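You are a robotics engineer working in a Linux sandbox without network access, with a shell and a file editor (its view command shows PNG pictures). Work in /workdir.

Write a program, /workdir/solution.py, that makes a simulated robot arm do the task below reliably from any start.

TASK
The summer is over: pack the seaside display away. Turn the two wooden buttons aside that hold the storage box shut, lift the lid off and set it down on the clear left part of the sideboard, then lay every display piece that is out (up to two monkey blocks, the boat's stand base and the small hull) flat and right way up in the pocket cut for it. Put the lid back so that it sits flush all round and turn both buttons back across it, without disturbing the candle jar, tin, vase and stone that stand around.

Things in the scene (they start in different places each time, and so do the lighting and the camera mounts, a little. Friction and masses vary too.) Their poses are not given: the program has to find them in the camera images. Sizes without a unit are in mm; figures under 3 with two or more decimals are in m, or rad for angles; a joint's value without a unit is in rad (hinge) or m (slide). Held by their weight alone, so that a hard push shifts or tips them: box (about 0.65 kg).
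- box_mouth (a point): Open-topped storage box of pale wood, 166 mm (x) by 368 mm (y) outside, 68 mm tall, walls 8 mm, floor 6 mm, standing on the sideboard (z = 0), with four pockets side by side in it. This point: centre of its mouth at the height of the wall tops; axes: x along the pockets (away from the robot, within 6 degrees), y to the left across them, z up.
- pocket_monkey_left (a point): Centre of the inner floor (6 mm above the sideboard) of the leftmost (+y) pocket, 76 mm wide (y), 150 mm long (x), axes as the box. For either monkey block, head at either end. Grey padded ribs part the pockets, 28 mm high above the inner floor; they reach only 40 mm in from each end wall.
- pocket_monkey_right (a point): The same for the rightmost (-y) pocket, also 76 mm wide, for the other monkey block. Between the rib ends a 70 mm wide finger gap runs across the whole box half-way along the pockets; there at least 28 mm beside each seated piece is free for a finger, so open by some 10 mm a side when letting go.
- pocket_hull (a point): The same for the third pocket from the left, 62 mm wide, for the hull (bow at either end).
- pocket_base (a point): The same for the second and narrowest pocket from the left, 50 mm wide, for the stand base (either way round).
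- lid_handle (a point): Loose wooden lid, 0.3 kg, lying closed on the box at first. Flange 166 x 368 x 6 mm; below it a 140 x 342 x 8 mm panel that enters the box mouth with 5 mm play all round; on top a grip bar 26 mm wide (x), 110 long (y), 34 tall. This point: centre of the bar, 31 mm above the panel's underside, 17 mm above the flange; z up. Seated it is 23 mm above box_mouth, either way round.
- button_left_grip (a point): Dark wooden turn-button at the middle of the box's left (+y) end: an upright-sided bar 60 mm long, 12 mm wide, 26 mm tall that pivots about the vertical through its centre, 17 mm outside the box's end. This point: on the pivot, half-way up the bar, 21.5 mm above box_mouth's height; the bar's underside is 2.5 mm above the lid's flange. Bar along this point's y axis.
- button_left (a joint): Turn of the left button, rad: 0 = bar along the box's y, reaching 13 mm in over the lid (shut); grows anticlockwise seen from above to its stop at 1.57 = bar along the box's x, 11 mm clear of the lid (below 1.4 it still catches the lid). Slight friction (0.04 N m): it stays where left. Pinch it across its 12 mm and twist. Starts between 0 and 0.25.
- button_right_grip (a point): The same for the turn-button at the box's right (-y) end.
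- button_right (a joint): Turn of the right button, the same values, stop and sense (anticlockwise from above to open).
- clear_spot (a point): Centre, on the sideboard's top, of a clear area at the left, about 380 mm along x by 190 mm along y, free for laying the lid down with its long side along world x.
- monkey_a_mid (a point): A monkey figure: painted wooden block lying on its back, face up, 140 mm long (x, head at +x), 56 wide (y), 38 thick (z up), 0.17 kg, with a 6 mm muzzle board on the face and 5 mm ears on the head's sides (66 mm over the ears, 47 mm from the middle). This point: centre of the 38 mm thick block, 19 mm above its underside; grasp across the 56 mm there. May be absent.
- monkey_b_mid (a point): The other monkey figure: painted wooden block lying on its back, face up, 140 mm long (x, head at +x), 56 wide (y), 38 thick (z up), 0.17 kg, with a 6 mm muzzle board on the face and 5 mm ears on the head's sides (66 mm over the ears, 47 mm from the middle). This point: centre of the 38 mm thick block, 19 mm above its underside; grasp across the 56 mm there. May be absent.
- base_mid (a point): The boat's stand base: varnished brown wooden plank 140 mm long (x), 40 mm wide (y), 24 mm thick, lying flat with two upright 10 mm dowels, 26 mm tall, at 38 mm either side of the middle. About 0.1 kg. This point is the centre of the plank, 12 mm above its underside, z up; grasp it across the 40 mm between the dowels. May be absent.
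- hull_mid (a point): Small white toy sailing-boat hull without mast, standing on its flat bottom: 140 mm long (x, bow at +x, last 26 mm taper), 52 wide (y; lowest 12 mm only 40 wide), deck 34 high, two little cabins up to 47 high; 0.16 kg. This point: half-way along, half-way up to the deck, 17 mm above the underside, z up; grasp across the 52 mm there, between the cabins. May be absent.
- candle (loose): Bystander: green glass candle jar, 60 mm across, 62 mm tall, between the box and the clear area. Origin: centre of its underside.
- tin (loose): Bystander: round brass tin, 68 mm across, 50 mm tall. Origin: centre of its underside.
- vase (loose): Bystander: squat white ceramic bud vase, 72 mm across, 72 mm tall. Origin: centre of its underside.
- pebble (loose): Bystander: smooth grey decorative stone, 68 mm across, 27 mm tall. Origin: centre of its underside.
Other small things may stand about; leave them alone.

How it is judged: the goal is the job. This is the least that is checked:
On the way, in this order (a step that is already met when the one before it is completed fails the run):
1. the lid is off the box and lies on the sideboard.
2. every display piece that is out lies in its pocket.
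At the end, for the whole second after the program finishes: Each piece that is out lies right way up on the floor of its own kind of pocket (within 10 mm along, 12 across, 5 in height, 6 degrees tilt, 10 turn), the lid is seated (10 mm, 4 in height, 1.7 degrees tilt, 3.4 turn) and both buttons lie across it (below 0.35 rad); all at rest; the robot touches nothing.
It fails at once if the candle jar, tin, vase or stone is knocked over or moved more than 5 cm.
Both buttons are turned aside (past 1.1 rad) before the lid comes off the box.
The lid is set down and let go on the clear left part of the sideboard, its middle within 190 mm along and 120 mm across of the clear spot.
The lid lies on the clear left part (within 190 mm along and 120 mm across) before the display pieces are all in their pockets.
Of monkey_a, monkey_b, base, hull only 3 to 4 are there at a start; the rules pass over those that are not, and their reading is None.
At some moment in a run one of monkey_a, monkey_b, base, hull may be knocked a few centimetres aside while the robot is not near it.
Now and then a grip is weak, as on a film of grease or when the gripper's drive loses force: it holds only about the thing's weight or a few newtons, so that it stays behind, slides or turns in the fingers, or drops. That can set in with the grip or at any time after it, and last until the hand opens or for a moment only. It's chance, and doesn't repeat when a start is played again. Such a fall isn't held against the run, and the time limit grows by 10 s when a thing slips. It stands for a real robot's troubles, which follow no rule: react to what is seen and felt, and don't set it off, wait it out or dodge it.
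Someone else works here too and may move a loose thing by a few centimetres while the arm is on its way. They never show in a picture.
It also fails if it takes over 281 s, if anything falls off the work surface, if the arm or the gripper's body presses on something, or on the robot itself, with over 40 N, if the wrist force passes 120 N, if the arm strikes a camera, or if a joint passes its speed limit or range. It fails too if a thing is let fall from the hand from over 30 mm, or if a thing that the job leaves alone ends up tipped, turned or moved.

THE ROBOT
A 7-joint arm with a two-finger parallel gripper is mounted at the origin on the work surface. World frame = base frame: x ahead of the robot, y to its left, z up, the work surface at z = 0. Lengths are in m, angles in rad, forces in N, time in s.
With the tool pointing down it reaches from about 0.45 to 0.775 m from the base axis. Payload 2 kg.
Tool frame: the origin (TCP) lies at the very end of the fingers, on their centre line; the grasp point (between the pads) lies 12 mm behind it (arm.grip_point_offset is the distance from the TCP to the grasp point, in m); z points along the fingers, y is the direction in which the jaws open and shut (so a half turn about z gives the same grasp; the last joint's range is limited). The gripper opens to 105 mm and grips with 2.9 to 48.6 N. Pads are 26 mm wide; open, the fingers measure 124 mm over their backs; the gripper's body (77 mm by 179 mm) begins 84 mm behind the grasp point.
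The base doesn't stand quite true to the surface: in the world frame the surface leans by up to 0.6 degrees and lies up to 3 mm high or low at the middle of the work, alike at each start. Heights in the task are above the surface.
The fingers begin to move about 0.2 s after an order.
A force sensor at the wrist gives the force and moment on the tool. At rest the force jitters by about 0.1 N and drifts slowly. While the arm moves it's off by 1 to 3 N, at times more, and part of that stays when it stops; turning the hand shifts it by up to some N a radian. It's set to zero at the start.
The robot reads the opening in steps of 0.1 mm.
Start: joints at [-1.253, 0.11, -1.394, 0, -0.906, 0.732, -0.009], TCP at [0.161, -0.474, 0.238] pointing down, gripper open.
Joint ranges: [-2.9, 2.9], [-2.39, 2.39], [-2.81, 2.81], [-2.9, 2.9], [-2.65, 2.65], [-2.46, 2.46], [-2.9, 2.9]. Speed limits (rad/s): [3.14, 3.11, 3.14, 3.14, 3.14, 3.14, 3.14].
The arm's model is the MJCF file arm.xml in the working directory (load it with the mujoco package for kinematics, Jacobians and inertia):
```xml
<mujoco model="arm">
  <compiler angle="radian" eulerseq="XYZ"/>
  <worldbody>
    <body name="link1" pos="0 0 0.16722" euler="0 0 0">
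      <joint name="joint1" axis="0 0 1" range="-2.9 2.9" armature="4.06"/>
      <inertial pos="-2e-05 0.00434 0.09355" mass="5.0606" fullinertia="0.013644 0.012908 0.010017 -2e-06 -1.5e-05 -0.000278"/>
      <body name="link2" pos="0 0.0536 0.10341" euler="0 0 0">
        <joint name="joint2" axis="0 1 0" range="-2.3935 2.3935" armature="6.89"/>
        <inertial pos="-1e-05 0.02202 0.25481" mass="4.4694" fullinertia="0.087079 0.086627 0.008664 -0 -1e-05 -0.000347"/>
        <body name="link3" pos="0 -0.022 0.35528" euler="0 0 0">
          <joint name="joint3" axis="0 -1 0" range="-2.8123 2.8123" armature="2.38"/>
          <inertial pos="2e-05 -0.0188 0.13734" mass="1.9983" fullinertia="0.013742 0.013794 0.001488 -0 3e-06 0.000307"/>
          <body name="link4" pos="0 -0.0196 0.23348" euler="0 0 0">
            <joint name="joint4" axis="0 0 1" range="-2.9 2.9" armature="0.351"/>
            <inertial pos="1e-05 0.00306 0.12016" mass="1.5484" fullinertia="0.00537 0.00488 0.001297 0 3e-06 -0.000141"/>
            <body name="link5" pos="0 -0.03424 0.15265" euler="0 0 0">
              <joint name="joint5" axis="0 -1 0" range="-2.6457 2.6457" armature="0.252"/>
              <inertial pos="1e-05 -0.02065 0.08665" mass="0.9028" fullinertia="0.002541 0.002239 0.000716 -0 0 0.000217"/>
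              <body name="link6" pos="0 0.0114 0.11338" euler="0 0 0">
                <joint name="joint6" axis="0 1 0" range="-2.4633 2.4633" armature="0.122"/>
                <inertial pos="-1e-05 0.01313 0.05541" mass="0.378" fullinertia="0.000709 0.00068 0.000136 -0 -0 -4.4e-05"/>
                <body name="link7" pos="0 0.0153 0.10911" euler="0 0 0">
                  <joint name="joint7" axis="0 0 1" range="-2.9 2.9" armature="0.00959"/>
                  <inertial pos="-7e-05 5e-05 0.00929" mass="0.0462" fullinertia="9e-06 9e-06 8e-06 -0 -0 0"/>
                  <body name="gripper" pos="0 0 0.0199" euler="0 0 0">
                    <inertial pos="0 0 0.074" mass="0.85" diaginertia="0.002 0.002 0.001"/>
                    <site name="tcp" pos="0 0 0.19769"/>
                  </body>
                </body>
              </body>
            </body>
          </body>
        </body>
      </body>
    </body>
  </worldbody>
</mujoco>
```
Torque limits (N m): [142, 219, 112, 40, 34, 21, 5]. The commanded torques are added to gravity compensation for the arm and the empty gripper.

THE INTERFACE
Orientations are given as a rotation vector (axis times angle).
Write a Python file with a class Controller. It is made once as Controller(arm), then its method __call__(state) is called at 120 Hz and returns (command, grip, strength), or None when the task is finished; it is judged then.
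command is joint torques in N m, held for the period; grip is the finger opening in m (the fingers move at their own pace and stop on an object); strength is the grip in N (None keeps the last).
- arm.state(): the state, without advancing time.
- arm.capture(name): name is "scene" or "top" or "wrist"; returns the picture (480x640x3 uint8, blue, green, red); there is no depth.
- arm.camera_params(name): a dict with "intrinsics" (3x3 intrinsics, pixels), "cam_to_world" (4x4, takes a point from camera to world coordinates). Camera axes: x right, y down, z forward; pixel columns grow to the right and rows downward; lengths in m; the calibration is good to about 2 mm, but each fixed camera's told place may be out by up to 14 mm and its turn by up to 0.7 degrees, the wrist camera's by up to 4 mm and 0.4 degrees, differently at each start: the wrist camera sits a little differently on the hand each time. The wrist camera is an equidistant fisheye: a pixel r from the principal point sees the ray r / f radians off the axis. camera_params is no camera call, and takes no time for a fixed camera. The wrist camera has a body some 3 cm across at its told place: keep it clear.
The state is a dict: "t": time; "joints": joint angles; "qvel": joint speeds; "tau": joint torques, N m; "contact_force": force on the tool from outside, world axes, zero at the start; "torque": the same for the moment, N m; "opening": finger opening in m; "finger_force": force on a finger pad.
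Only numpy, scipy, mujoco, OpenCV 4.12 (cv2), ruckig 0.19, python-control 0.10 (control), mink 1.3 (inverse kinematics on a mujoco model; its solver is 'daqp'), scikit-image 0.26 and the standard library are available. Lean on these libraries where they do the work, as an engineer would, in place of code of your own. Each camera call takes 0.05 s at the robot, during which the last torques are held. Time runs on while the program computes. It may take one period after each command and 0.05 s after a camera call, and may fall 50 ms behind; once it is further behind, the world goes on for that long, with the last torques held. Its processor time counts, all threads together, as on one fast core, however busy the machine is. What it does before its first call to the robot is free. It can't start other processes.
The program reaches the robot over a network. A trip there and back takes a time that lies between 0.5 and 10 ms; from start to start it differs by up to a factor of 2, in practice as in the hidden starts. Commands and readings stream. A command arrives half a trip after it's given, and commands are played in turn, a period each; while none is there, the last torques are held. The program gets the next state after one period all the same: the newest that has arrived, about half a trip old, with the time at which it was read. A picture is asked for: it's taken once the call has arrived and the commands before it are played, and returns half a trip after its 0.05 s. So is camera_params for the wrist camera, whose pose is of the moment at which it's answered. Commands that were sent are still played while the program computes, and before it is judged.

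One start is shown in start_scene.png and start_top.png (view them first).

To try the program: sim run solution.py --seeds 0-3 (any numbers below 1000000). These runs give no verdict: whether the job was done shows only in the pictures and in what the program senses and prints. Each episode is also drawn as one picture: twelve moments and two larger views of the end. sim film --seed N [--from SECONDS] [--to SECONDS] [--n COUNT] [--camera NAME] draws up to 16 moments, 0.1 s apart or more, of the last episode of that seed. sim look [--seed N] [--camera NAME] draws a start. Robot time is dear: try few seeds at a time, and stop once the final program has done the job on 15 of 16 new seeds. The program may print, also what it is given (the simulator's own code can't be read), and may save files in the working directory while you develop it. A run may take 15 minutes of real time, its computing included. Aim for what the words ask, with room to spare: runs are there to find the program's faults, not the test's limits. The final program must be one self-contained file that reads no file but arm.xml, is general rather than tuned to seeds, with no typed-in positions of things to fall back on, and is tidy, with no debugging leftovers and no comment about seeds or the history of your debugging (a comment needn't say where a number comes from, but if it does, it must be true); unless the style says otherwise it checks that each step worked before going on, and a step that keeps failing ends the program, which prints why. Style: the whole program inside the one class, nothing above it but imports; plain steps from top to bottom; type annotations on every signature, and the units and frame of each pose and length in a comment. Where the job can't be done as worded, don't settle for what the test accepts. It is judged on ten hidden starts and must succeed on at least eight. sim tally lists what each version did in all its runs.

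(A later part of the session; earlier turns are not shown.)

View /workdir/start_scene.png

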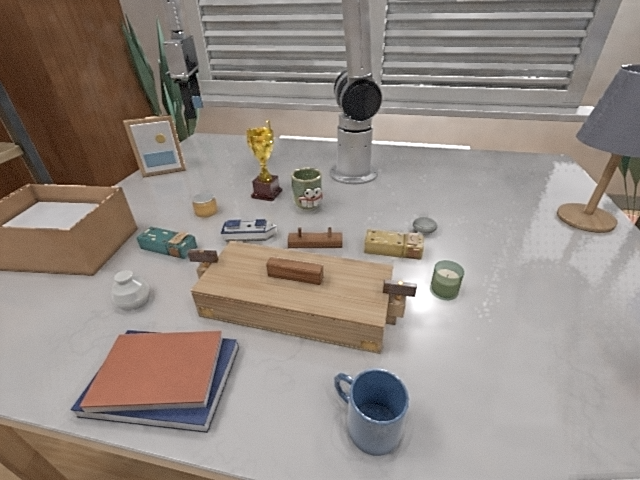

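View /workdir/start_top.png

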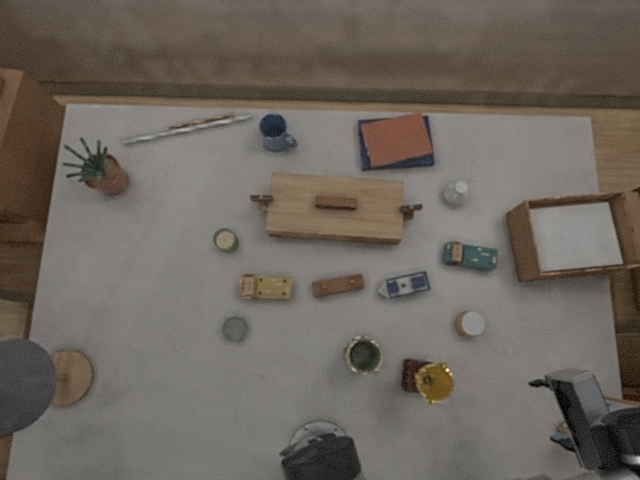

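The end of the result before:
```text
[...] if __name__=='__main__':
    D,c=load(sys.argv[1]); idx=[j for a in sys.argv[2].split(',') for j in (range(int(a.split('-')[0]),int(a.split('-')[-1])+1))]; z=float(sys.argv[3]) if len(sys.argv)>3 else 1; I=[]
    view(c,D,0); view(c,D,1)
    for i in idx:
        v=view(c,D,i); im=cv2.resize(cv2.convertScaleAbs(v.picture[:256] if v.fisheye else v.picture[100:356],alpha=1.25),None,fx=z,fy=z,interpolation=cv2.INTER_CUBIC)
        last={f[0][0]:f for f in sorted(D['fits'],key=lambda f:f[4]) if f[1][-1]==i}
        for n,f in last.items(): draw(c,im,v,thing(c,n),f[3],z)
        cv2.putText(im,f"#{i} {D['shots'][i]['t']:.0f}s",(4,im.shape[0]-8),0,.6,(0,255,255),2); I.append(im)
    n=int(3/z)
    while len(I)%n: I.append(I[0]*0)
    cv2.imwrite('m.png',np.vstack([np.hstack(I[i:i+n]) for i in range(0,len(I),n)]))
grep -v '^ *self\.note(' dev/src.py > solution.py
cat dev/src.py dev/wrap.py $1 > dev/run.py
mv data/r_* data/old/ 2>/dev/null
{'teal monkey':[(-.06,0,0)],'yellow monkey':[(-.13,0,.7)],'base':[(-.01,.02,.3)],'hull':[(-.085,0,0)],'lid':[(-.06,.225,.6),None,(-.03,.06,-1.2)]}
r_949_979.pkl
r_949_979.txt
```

```bash
cd /workdir && cp data/old/r_949_979.* data/ && python dev/show.py 949_979 44-61 1; rm data/r_949_979.*; tail -70 data/old/r_949_979.txt | cut -c1-200
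```

View /workdir/m.png

```text
92.5 #38   box 0.97 0.88 [0.1 0.2 0.0|-0.0 0.0 -0.0]
92.5 #38   flat 0.95 0.94 [-0.2 117.3 6.0|-179.7 0.0 0.0] [-0.6 116.4 7.8|-179.7 -0.7 1.3]
94.5 #39 track base 1.00 1.00 [-212.3 -17.8 -0.0|81.7 0.0 0.0]
95.4 #40   flat 0.99 1.00 [-212.3 -17.9 -0.0|81.7 0.0 0.0] [-213.7 -17.8 -1.4|81.7 0.1 4.1]
97.1 #41 pick base 1.00 [0.0 0.1 0.0|-0.2 0.0 0.0]
99.3 #41 closed 0.0398 35.00
100.4 #42 hold base 1.00 [0.2 0.4 -0.9|0.0 -0.2 -0.0] 0.0398 35.00
102.3 #43 hold base 1.00 [0.4 0.4 -0.9|0.1 -0.2 -0.0] 0.0398 35.00
103.2 #43 FORCED DROP base [-10.0 60.0 85.0|-162.8 0.0 0.0]
104.9 #43 closed 0.0004 0.0000
107.0 #44 box search 0.88 0.93 [-0.1 0.0 0.0|-0.0 0.0 -0.0]
108.4 #45 track base -0.0061 0.43 [-5.1 60.3 6.0|-164.3 0.0 0.0]
108.4 #45 search base 0.83 0.65 [1.2 34.2 6.0|0.1 0.0 0.0]
109.7 #46   box 0.95 0.89 [-0.1 -0.1 0.0|0.0 0.0 -0.0]
109.7 #46   flat 0.46 0.65 [1.4 34.6 6.0|0.1 0.0 0.0] [1.8 36.4 16.0|-0.1 -0.2 5.5]
111.0 #47   tumbled 0.74 0.63 [2.1 34.6 17.7|179.9 0.4 -1.0]
113.6 #48 pick base 0.78 [-0.2 -0.0 -0.3|-0.0 -0.2 -0.6]
116.0 #48 closed 0.0347 30.15
118.2 #49 track base 0.83 0.70 [0.7 33.6 6.0|179.9 0.0 0.0]
118.2 #49 search base 0.83 0.72 [0.8 33.6 6.0|179.9 0.0 0.0]
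119.3 #50   box 0.96 0.88 [0.1 -1.2 -0.0|-0.1 0.0 0.0]
119.3 #50   flat 0.55 0.72 [0.6 35.4 6.0|-179.9 0.0 0.0] [2.0 37.1 15.6|179.9 0.8 -6.8]
120.5 #51   tumbled 0.76 0.66 [2.2 35.7 17.1|179.9 0.6 -3.3]
122.8 #52 pick base 0.92 [0.2 -1.4 -1.9|-0.0 -0.3 -3.9]
125.1 #52 closed 0.0382 30.41
125.3 #52 STOP [ 0.564  2.967 -8.845  0.34  -0.162 -0.03 ] 0.0334
125.9 #52 closed 0.0305 31.15
126.2 #52 STOP [-0.747 -1.246  4.006 -0.179  0.14  -0.004] 0.0305
126.3 #52 down 0.0162
126.9 #52 STOP [-1.401 -1.007  5.484 -0.164  0.249 -0.005] 0.0350
129.2 #53 box search 0.88 0.93 [0.2 -0.6 -0.0|-0.0 0.0 0.0]
130.1 #54 track base 0.83 0.61 [0.8 36.4 6.0|-179.7 0.0 0.0]
130.1 #54 search base 0.83 0.62 [0.9 36.4 6.0|-179.7 0.0 0.0]
131.2 #55   box 0.96 0.87 [-0.1 -0.0 -0.0|-0.0 0.0 0.0]
131.2 #55   flat 0.48 0.83 [1.1 36.5 6.0|-179.6 0.0 0.0] [2.7 37.4 19.9|-179.8 0.0 -5.8]
132.4 #56   tumbled 0.75 0.74 [2.9 37.3 18.4|-179.9 0.8 -3.5]
134.4 #57 pick base 0.87 [0.1 -0.1 -0.1|-0.1 -0.2 -0.8]
136.7 #57 closed 0.0349 30.20
138.9 #58 track base 0.84 0.68 [1.4 35.3 6.0|-179.9 0.0 0.0]
138.9 #58 search base 0.75 0.58 [17.8 35.3 6.0|-0.1 0.0 0.0]
140.1 #59   box 0.95 0.88 [0.1 0.0 -0.0|-0.0 0.0 0.0]
140.1 #59   flat 0.42 0.57 [17.6 35.4 6.0|-0.0 0.0 0.0] [14.6 38.0 15.6|0.0 -0.6 7.5]
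141.4 #60   tumbled 0.77 0.71 [2.8 36.4 17.5|-179.9 0.5 -3.6]
143.8 #61 pick base 0.88 [0.2 0.1 -0.2|-0.1 -0.7 -0.3]
146.2 #61 closed 0.0355 30.34
148.3 #62 track base 0.82 0.72 [1.3 34.7 6.0|-180.0 0.0 0.0]
148.3 #62 search base 0.82 0.72 [1.3 34.7 6.0|-180.0 0.0 0.0]
149.5 #63   box 0.96 0.88 [-0.1 -0.1 0.0|0.0 0.0 0.0]
149.5 #63   flat 0.56 0.72 [1.2 35.2 6.0|-179.9 0.0 0.0] [2.6 37.2 15.6|179.9 0.9 -6.9]
150.8 #64   tumbled 0.75 0.68 [2.8 35.8 17.0|-180.0 0.5 -3.3]
153.3 #65 pick base 0.74 [0.1 -1.3 -1.6|-0.0 -0.4 -3.7]
155.6 #65 closed 0.0380 30.61
155.8 #65 STOP [ 0.873  3.466 -9.66   0.458 -0.243 -0.011] 0.0337
156.4 #65 closed 0.0307 31.43
156.8 #65 STOP [-1.368  0.106  4.35  -0.147  0.29   0.008] 0.0307
156.9 #65 down 0.0142
157.5 #65 STOP [-0.186 -1.682  5.183 -0.307  0.093  0.005] 0.0343
159.7 #66 box search 0.88 0.94 [0.1 -0.2 0.0|0.0 0.0 0.0]
160.8 #67 track base 0.84 0.63 [2.8 36.5 6.0|-179.3 0.0 0.0]
160.8 #67 search base 0.84 0.64 [2.8 36.5 6.0|-179.3 0.0 0.0]
161.9 #68   box 0.96 0.87 [-0.0 -0.0 -0.0|-0.0 0.0 -0.0]
161.9 #68   flat 0.51 0.82 [2.9 36.6 6.0|-179.2 0.0 0.0] [4.2 37.4 20.2|-179.5 -0.1 -6.1]
163.3 #69   tumbled 0.81 0.71 [4.4 37.3 18.4|-179.5 0.4 -3.8]
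165.6 #70 pick base 0.89 [-0.5 -0.0 -0.0|-0.2 1.0 -0.6]
167.9 #70 closed 0.0346 30.27
170.1 #71 track base 0.85 0.73 [3.1 34.9 6.0|-179.4 0.0 0.0]
170.1 #71 search base 0.85 0.73 [3.3 35.0 6.0|0.6 0.0 0.0]
171.1 #72   box 0.95 0.87 [-0.0 -0.0 0.0|0.0 0.0 0.0]
171.1 #72   flat 0.58 0.77 [3.4 35.1 6.0|0.5 0.0 0.0] [4.3 35.9 16.9|0.6 -0.6 3.2]
172.4 #73   tumbled 0.80 0.71 [8.6 33.2 34.4|-178.8 6.1 2.5]
```

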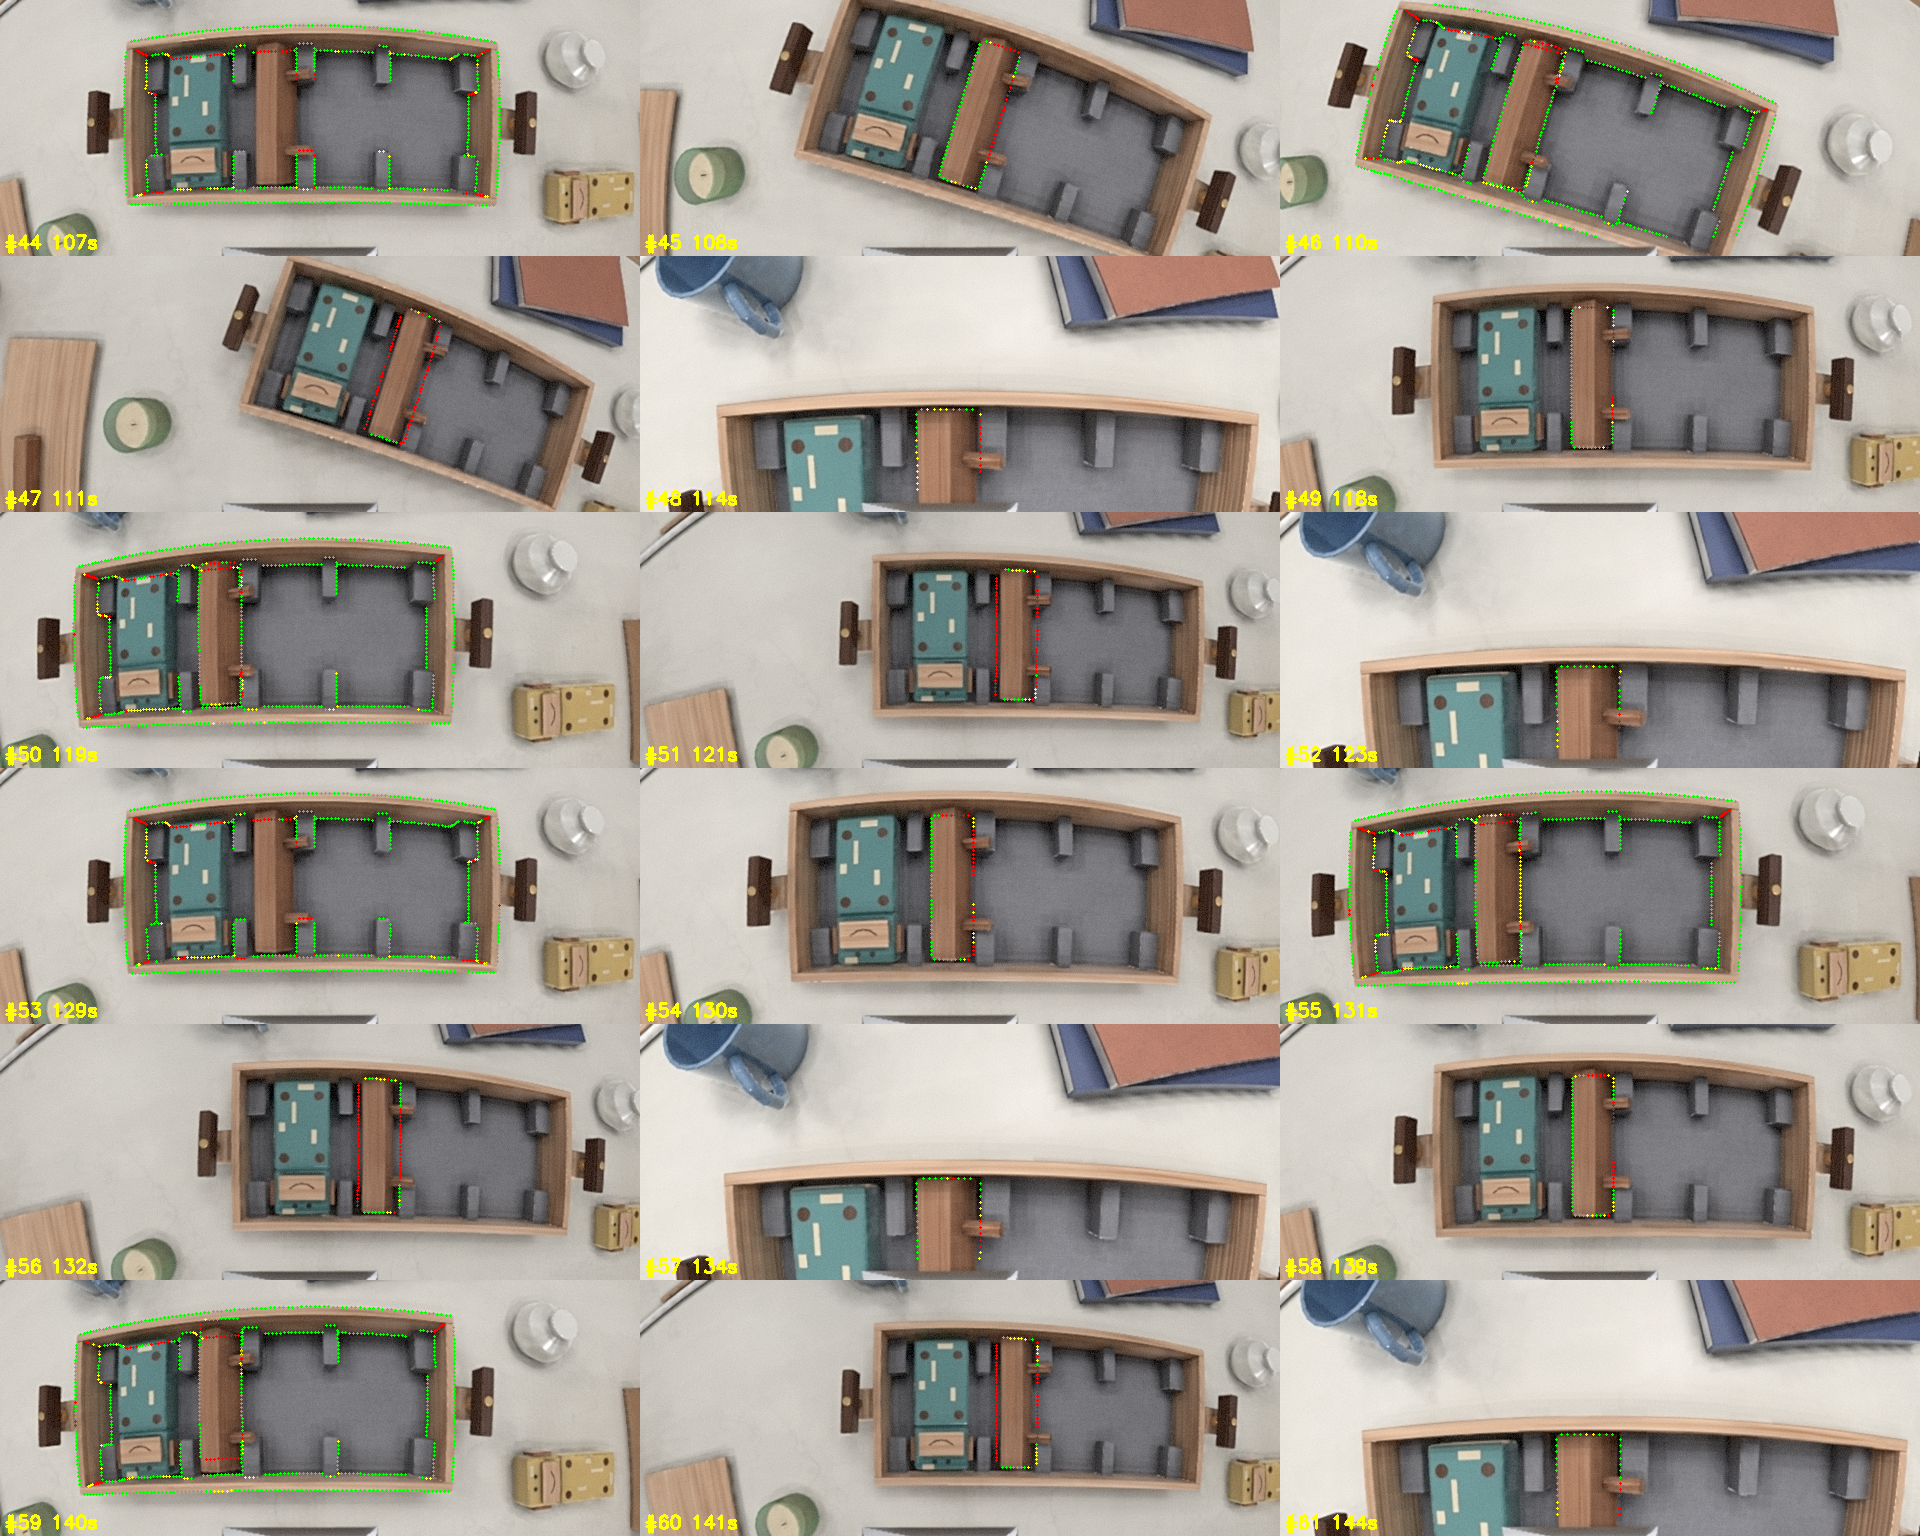

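```bash
cd /workdir && python -m py_compile solution.py && awk 'length>120' solution.py | wc -l; grep -n -i "note(\|seed\|debug" solution.py; python -m pyflakes solution.py 2>&1 | head; md5sum solution.py; time sim run solution.py --seeds 100-103
```

```text
0
b20ccbc8c32be131ef114afc81cf8a16  solution.py
seed 100: ran (150.74 s, 3.27 s of it while the program computed)
  peaks (forces smoothed over 0.04 s; joint_speed as a share of its limit): {'wrist_N': 8.44, 'joint_speed': 0.62}; upsets: ['hull knocked at 8.1 s']
  printed:
    Packed away and buttoned shut after 149 s.
seed 101: ran (127.04 s, 3.07 s of it while the program computed)
  peaks (forces smoothed over 0.04 s; joint_speed as a share of its limit): {'wrist_N': 7.88, 'joint_speed': 0.57}; upsets: ['monkey_a knocked at 30.4 s']
  printed:
    Packed away and buttoned shut after 126 s.
seed 102: ran (128.76 s, 3.48 s of it while the program computed)
  peaks (forces smoothed over 0.04 s; joint_speed as a share of its limit): {'wrist_N': 9.47, 'joint_speed': 0.61}; upsets: ['monkey_b was moved 26 mm at 7.0 s', 'base knocked at 10.8 s']
  printed:
    Packed away and buttoned shut after 127 s.
seed 103: ran (137.39 s, 3.69 s of it while the program computed)
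  peaks (forces smoothed over 0.04 s; joint_speed as a share of its limit): {'wrist_N': 9.25, 'joint_speed': 0.57}; upsets: ['monkey_a was moved 18 mm at 11.6 s', 'monkey_b knocked at 23.4 s']
  printed:
    Packed away and buttoned shut after 136 s.
seed 100 drawn, picture: /workdir/pics/film_32_100.png
seed 101 drawn, picture: /workdir/pics/film_32_101.png
seed 102 drawn, picture: /workdir/pics/film_32_102.png
seed 103 drawn, picture: /workdir/pics/film_32_103.png
4 run

real	6m40.335s
user	0m0.049s
sys	0m0.009s
```

View /workdir/pics/film_32_100.png

View /workdir/pics/film_32_101.png

View /workdir/pics/film_32_102.png

View /workdir/pics/film_32_103.png

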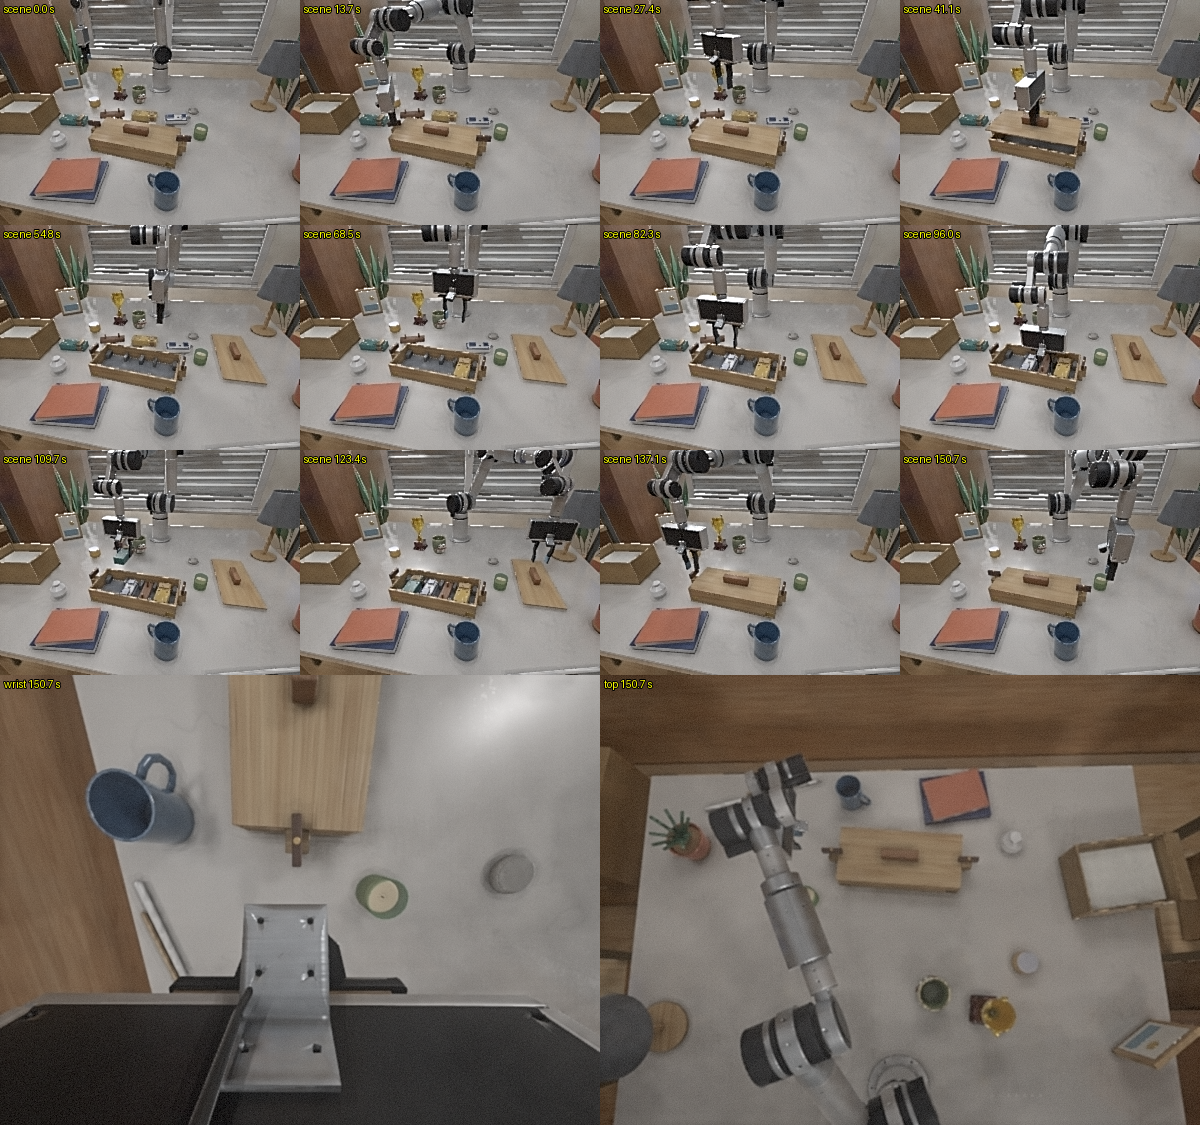

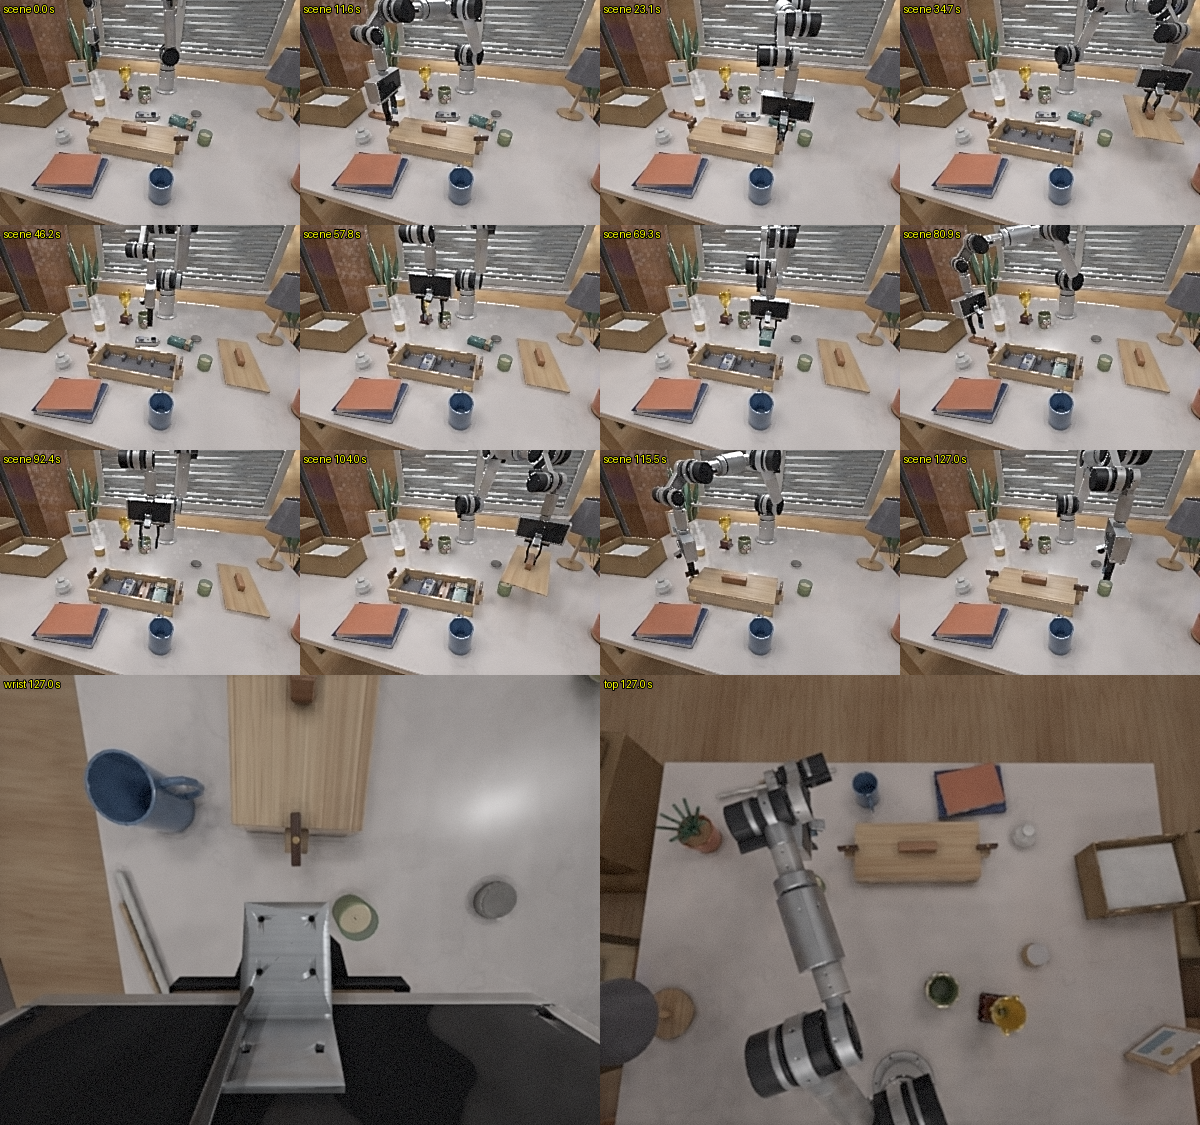

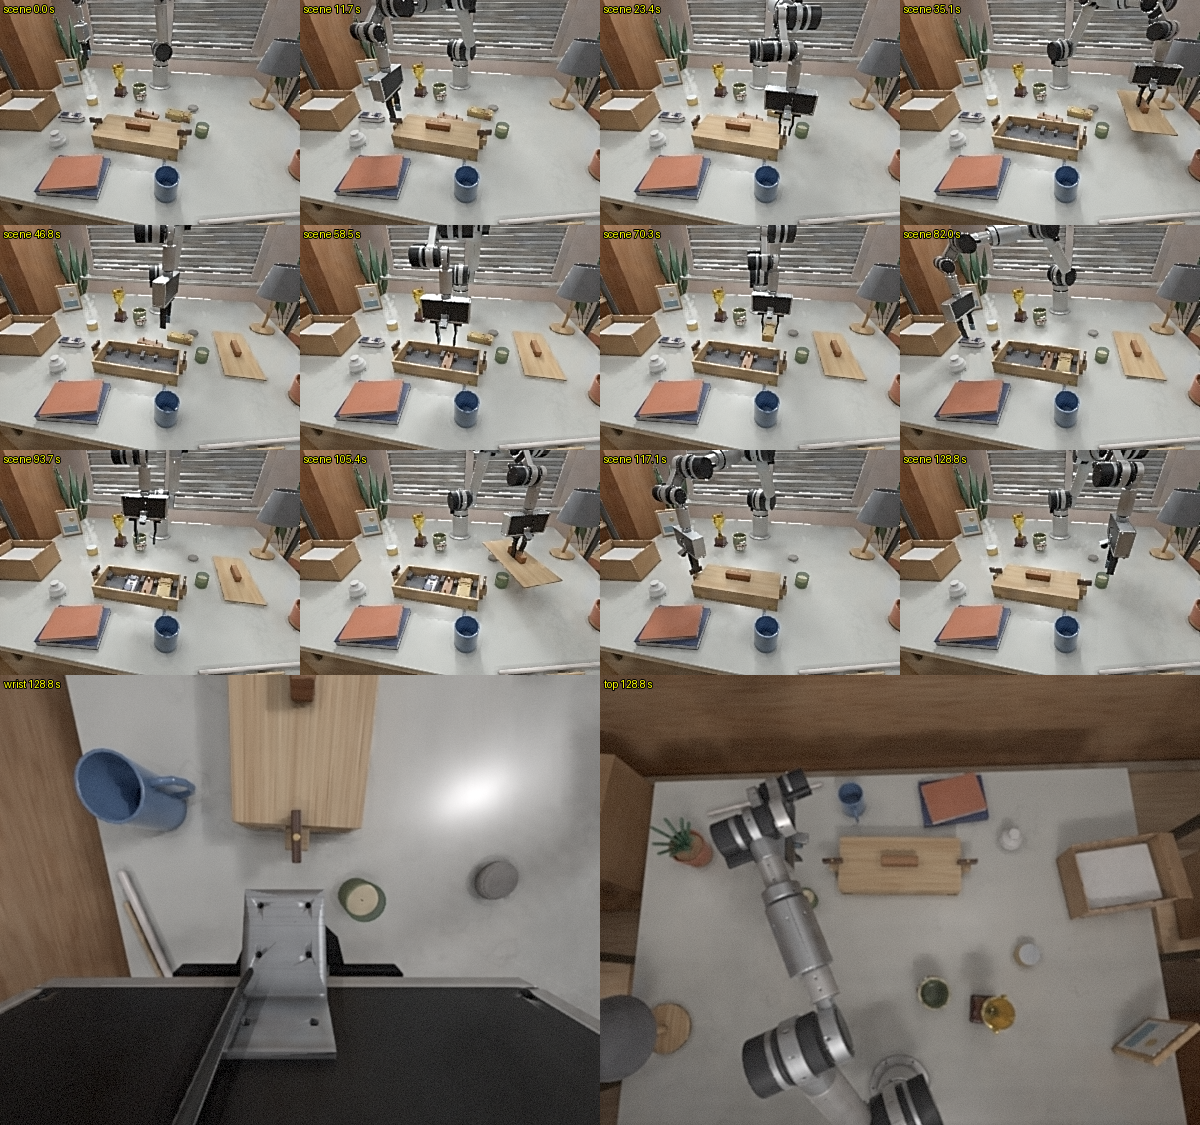

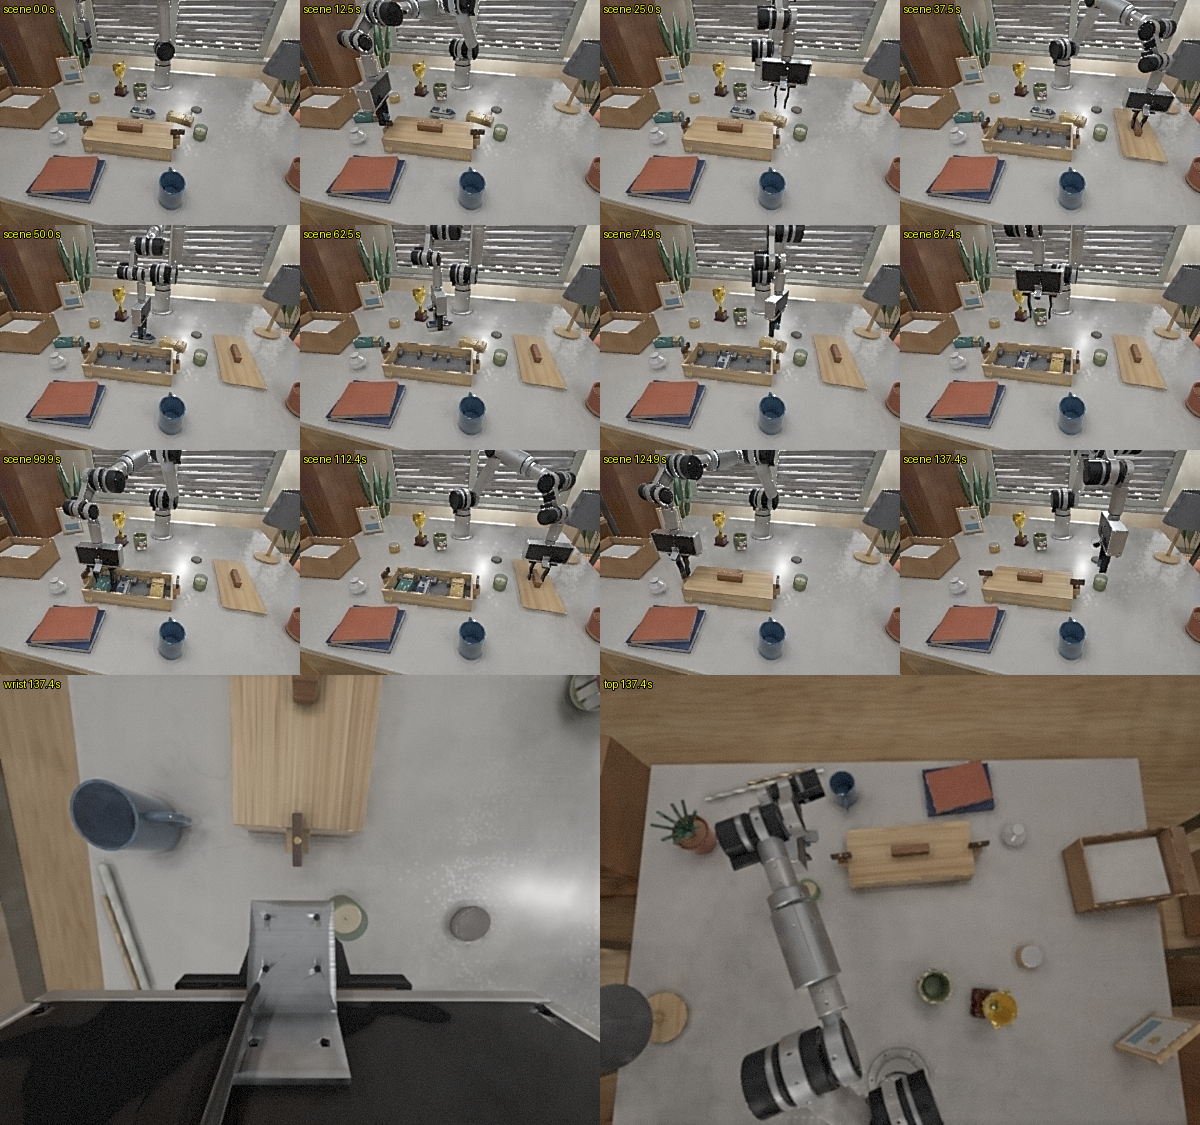

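```bash
cd /workdir && sim run solution.py --seeds 104-107
```

```text
seed 104: ran (155.03 s, 4.53 s of it while the program computed)
  peaks (forces smoothed over 0.04 s; joint_speed as a share of its limit): {'wrist_N': 7.92, 'joint_speed': 0.55}; upsets: ['monkey_a knocked at 29.1 s']
  printed:
    Packed away and buttoned shut after 154 s.
seed 105: ran (127.37 s, 4.17 s of it while the program computed)
  peaks (forces smoothed over 0.04 s; joint_speed as a share of its limit): {'wrist_N': 8.55, 'joint_speed': 0.6}; upsets: ['monkey_b knocked at 29.1 s', 'monkey_a was moved 29 mm at 49.0 s']
  printed:
    Packed away and buttoned shut after 126 s.
seed 106: ran (128.53 s, 3.62 s of it while the program computed)
  peaks (forces smoothed over 0.04 s; joint_speed as a share of its limit): {'wrist_N': 8.59, 'joint_speed': 0.54}; upsets: ['monkey_a knocked at 45.1 s']
  printed:
    Packed away and buttoned shut after 127 s.
seed 107: ran (128.77 s, 3.43 s of it while the program computed)
  peaks (forces smoothed over 0.04 s; joint_speed as a share of its limit): {'wrist_N': 9.38, 'joint_speed': 0.55}; upsets: ['base knocked at 53.0 s']
  printed:
    Packed away and buttoned shut after 127 s.
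seed 104 drawn, picture: /workdir/pics/film_36_104.png
seed 105 drawn, picture: /workdir/pics/film_36_105.png
seed 106 drawn, picture: /workdir/pics/film_36_106.png
seed 107 drawn, picture: /workdir/pics/film_36_107.png
4 run
```

View /workdir/pics/film_36_104.png

View /workdir/pics/film_36_105.png

View /workdir/pics/film_36_106.png

View /workdir/pics/film_36_107.png

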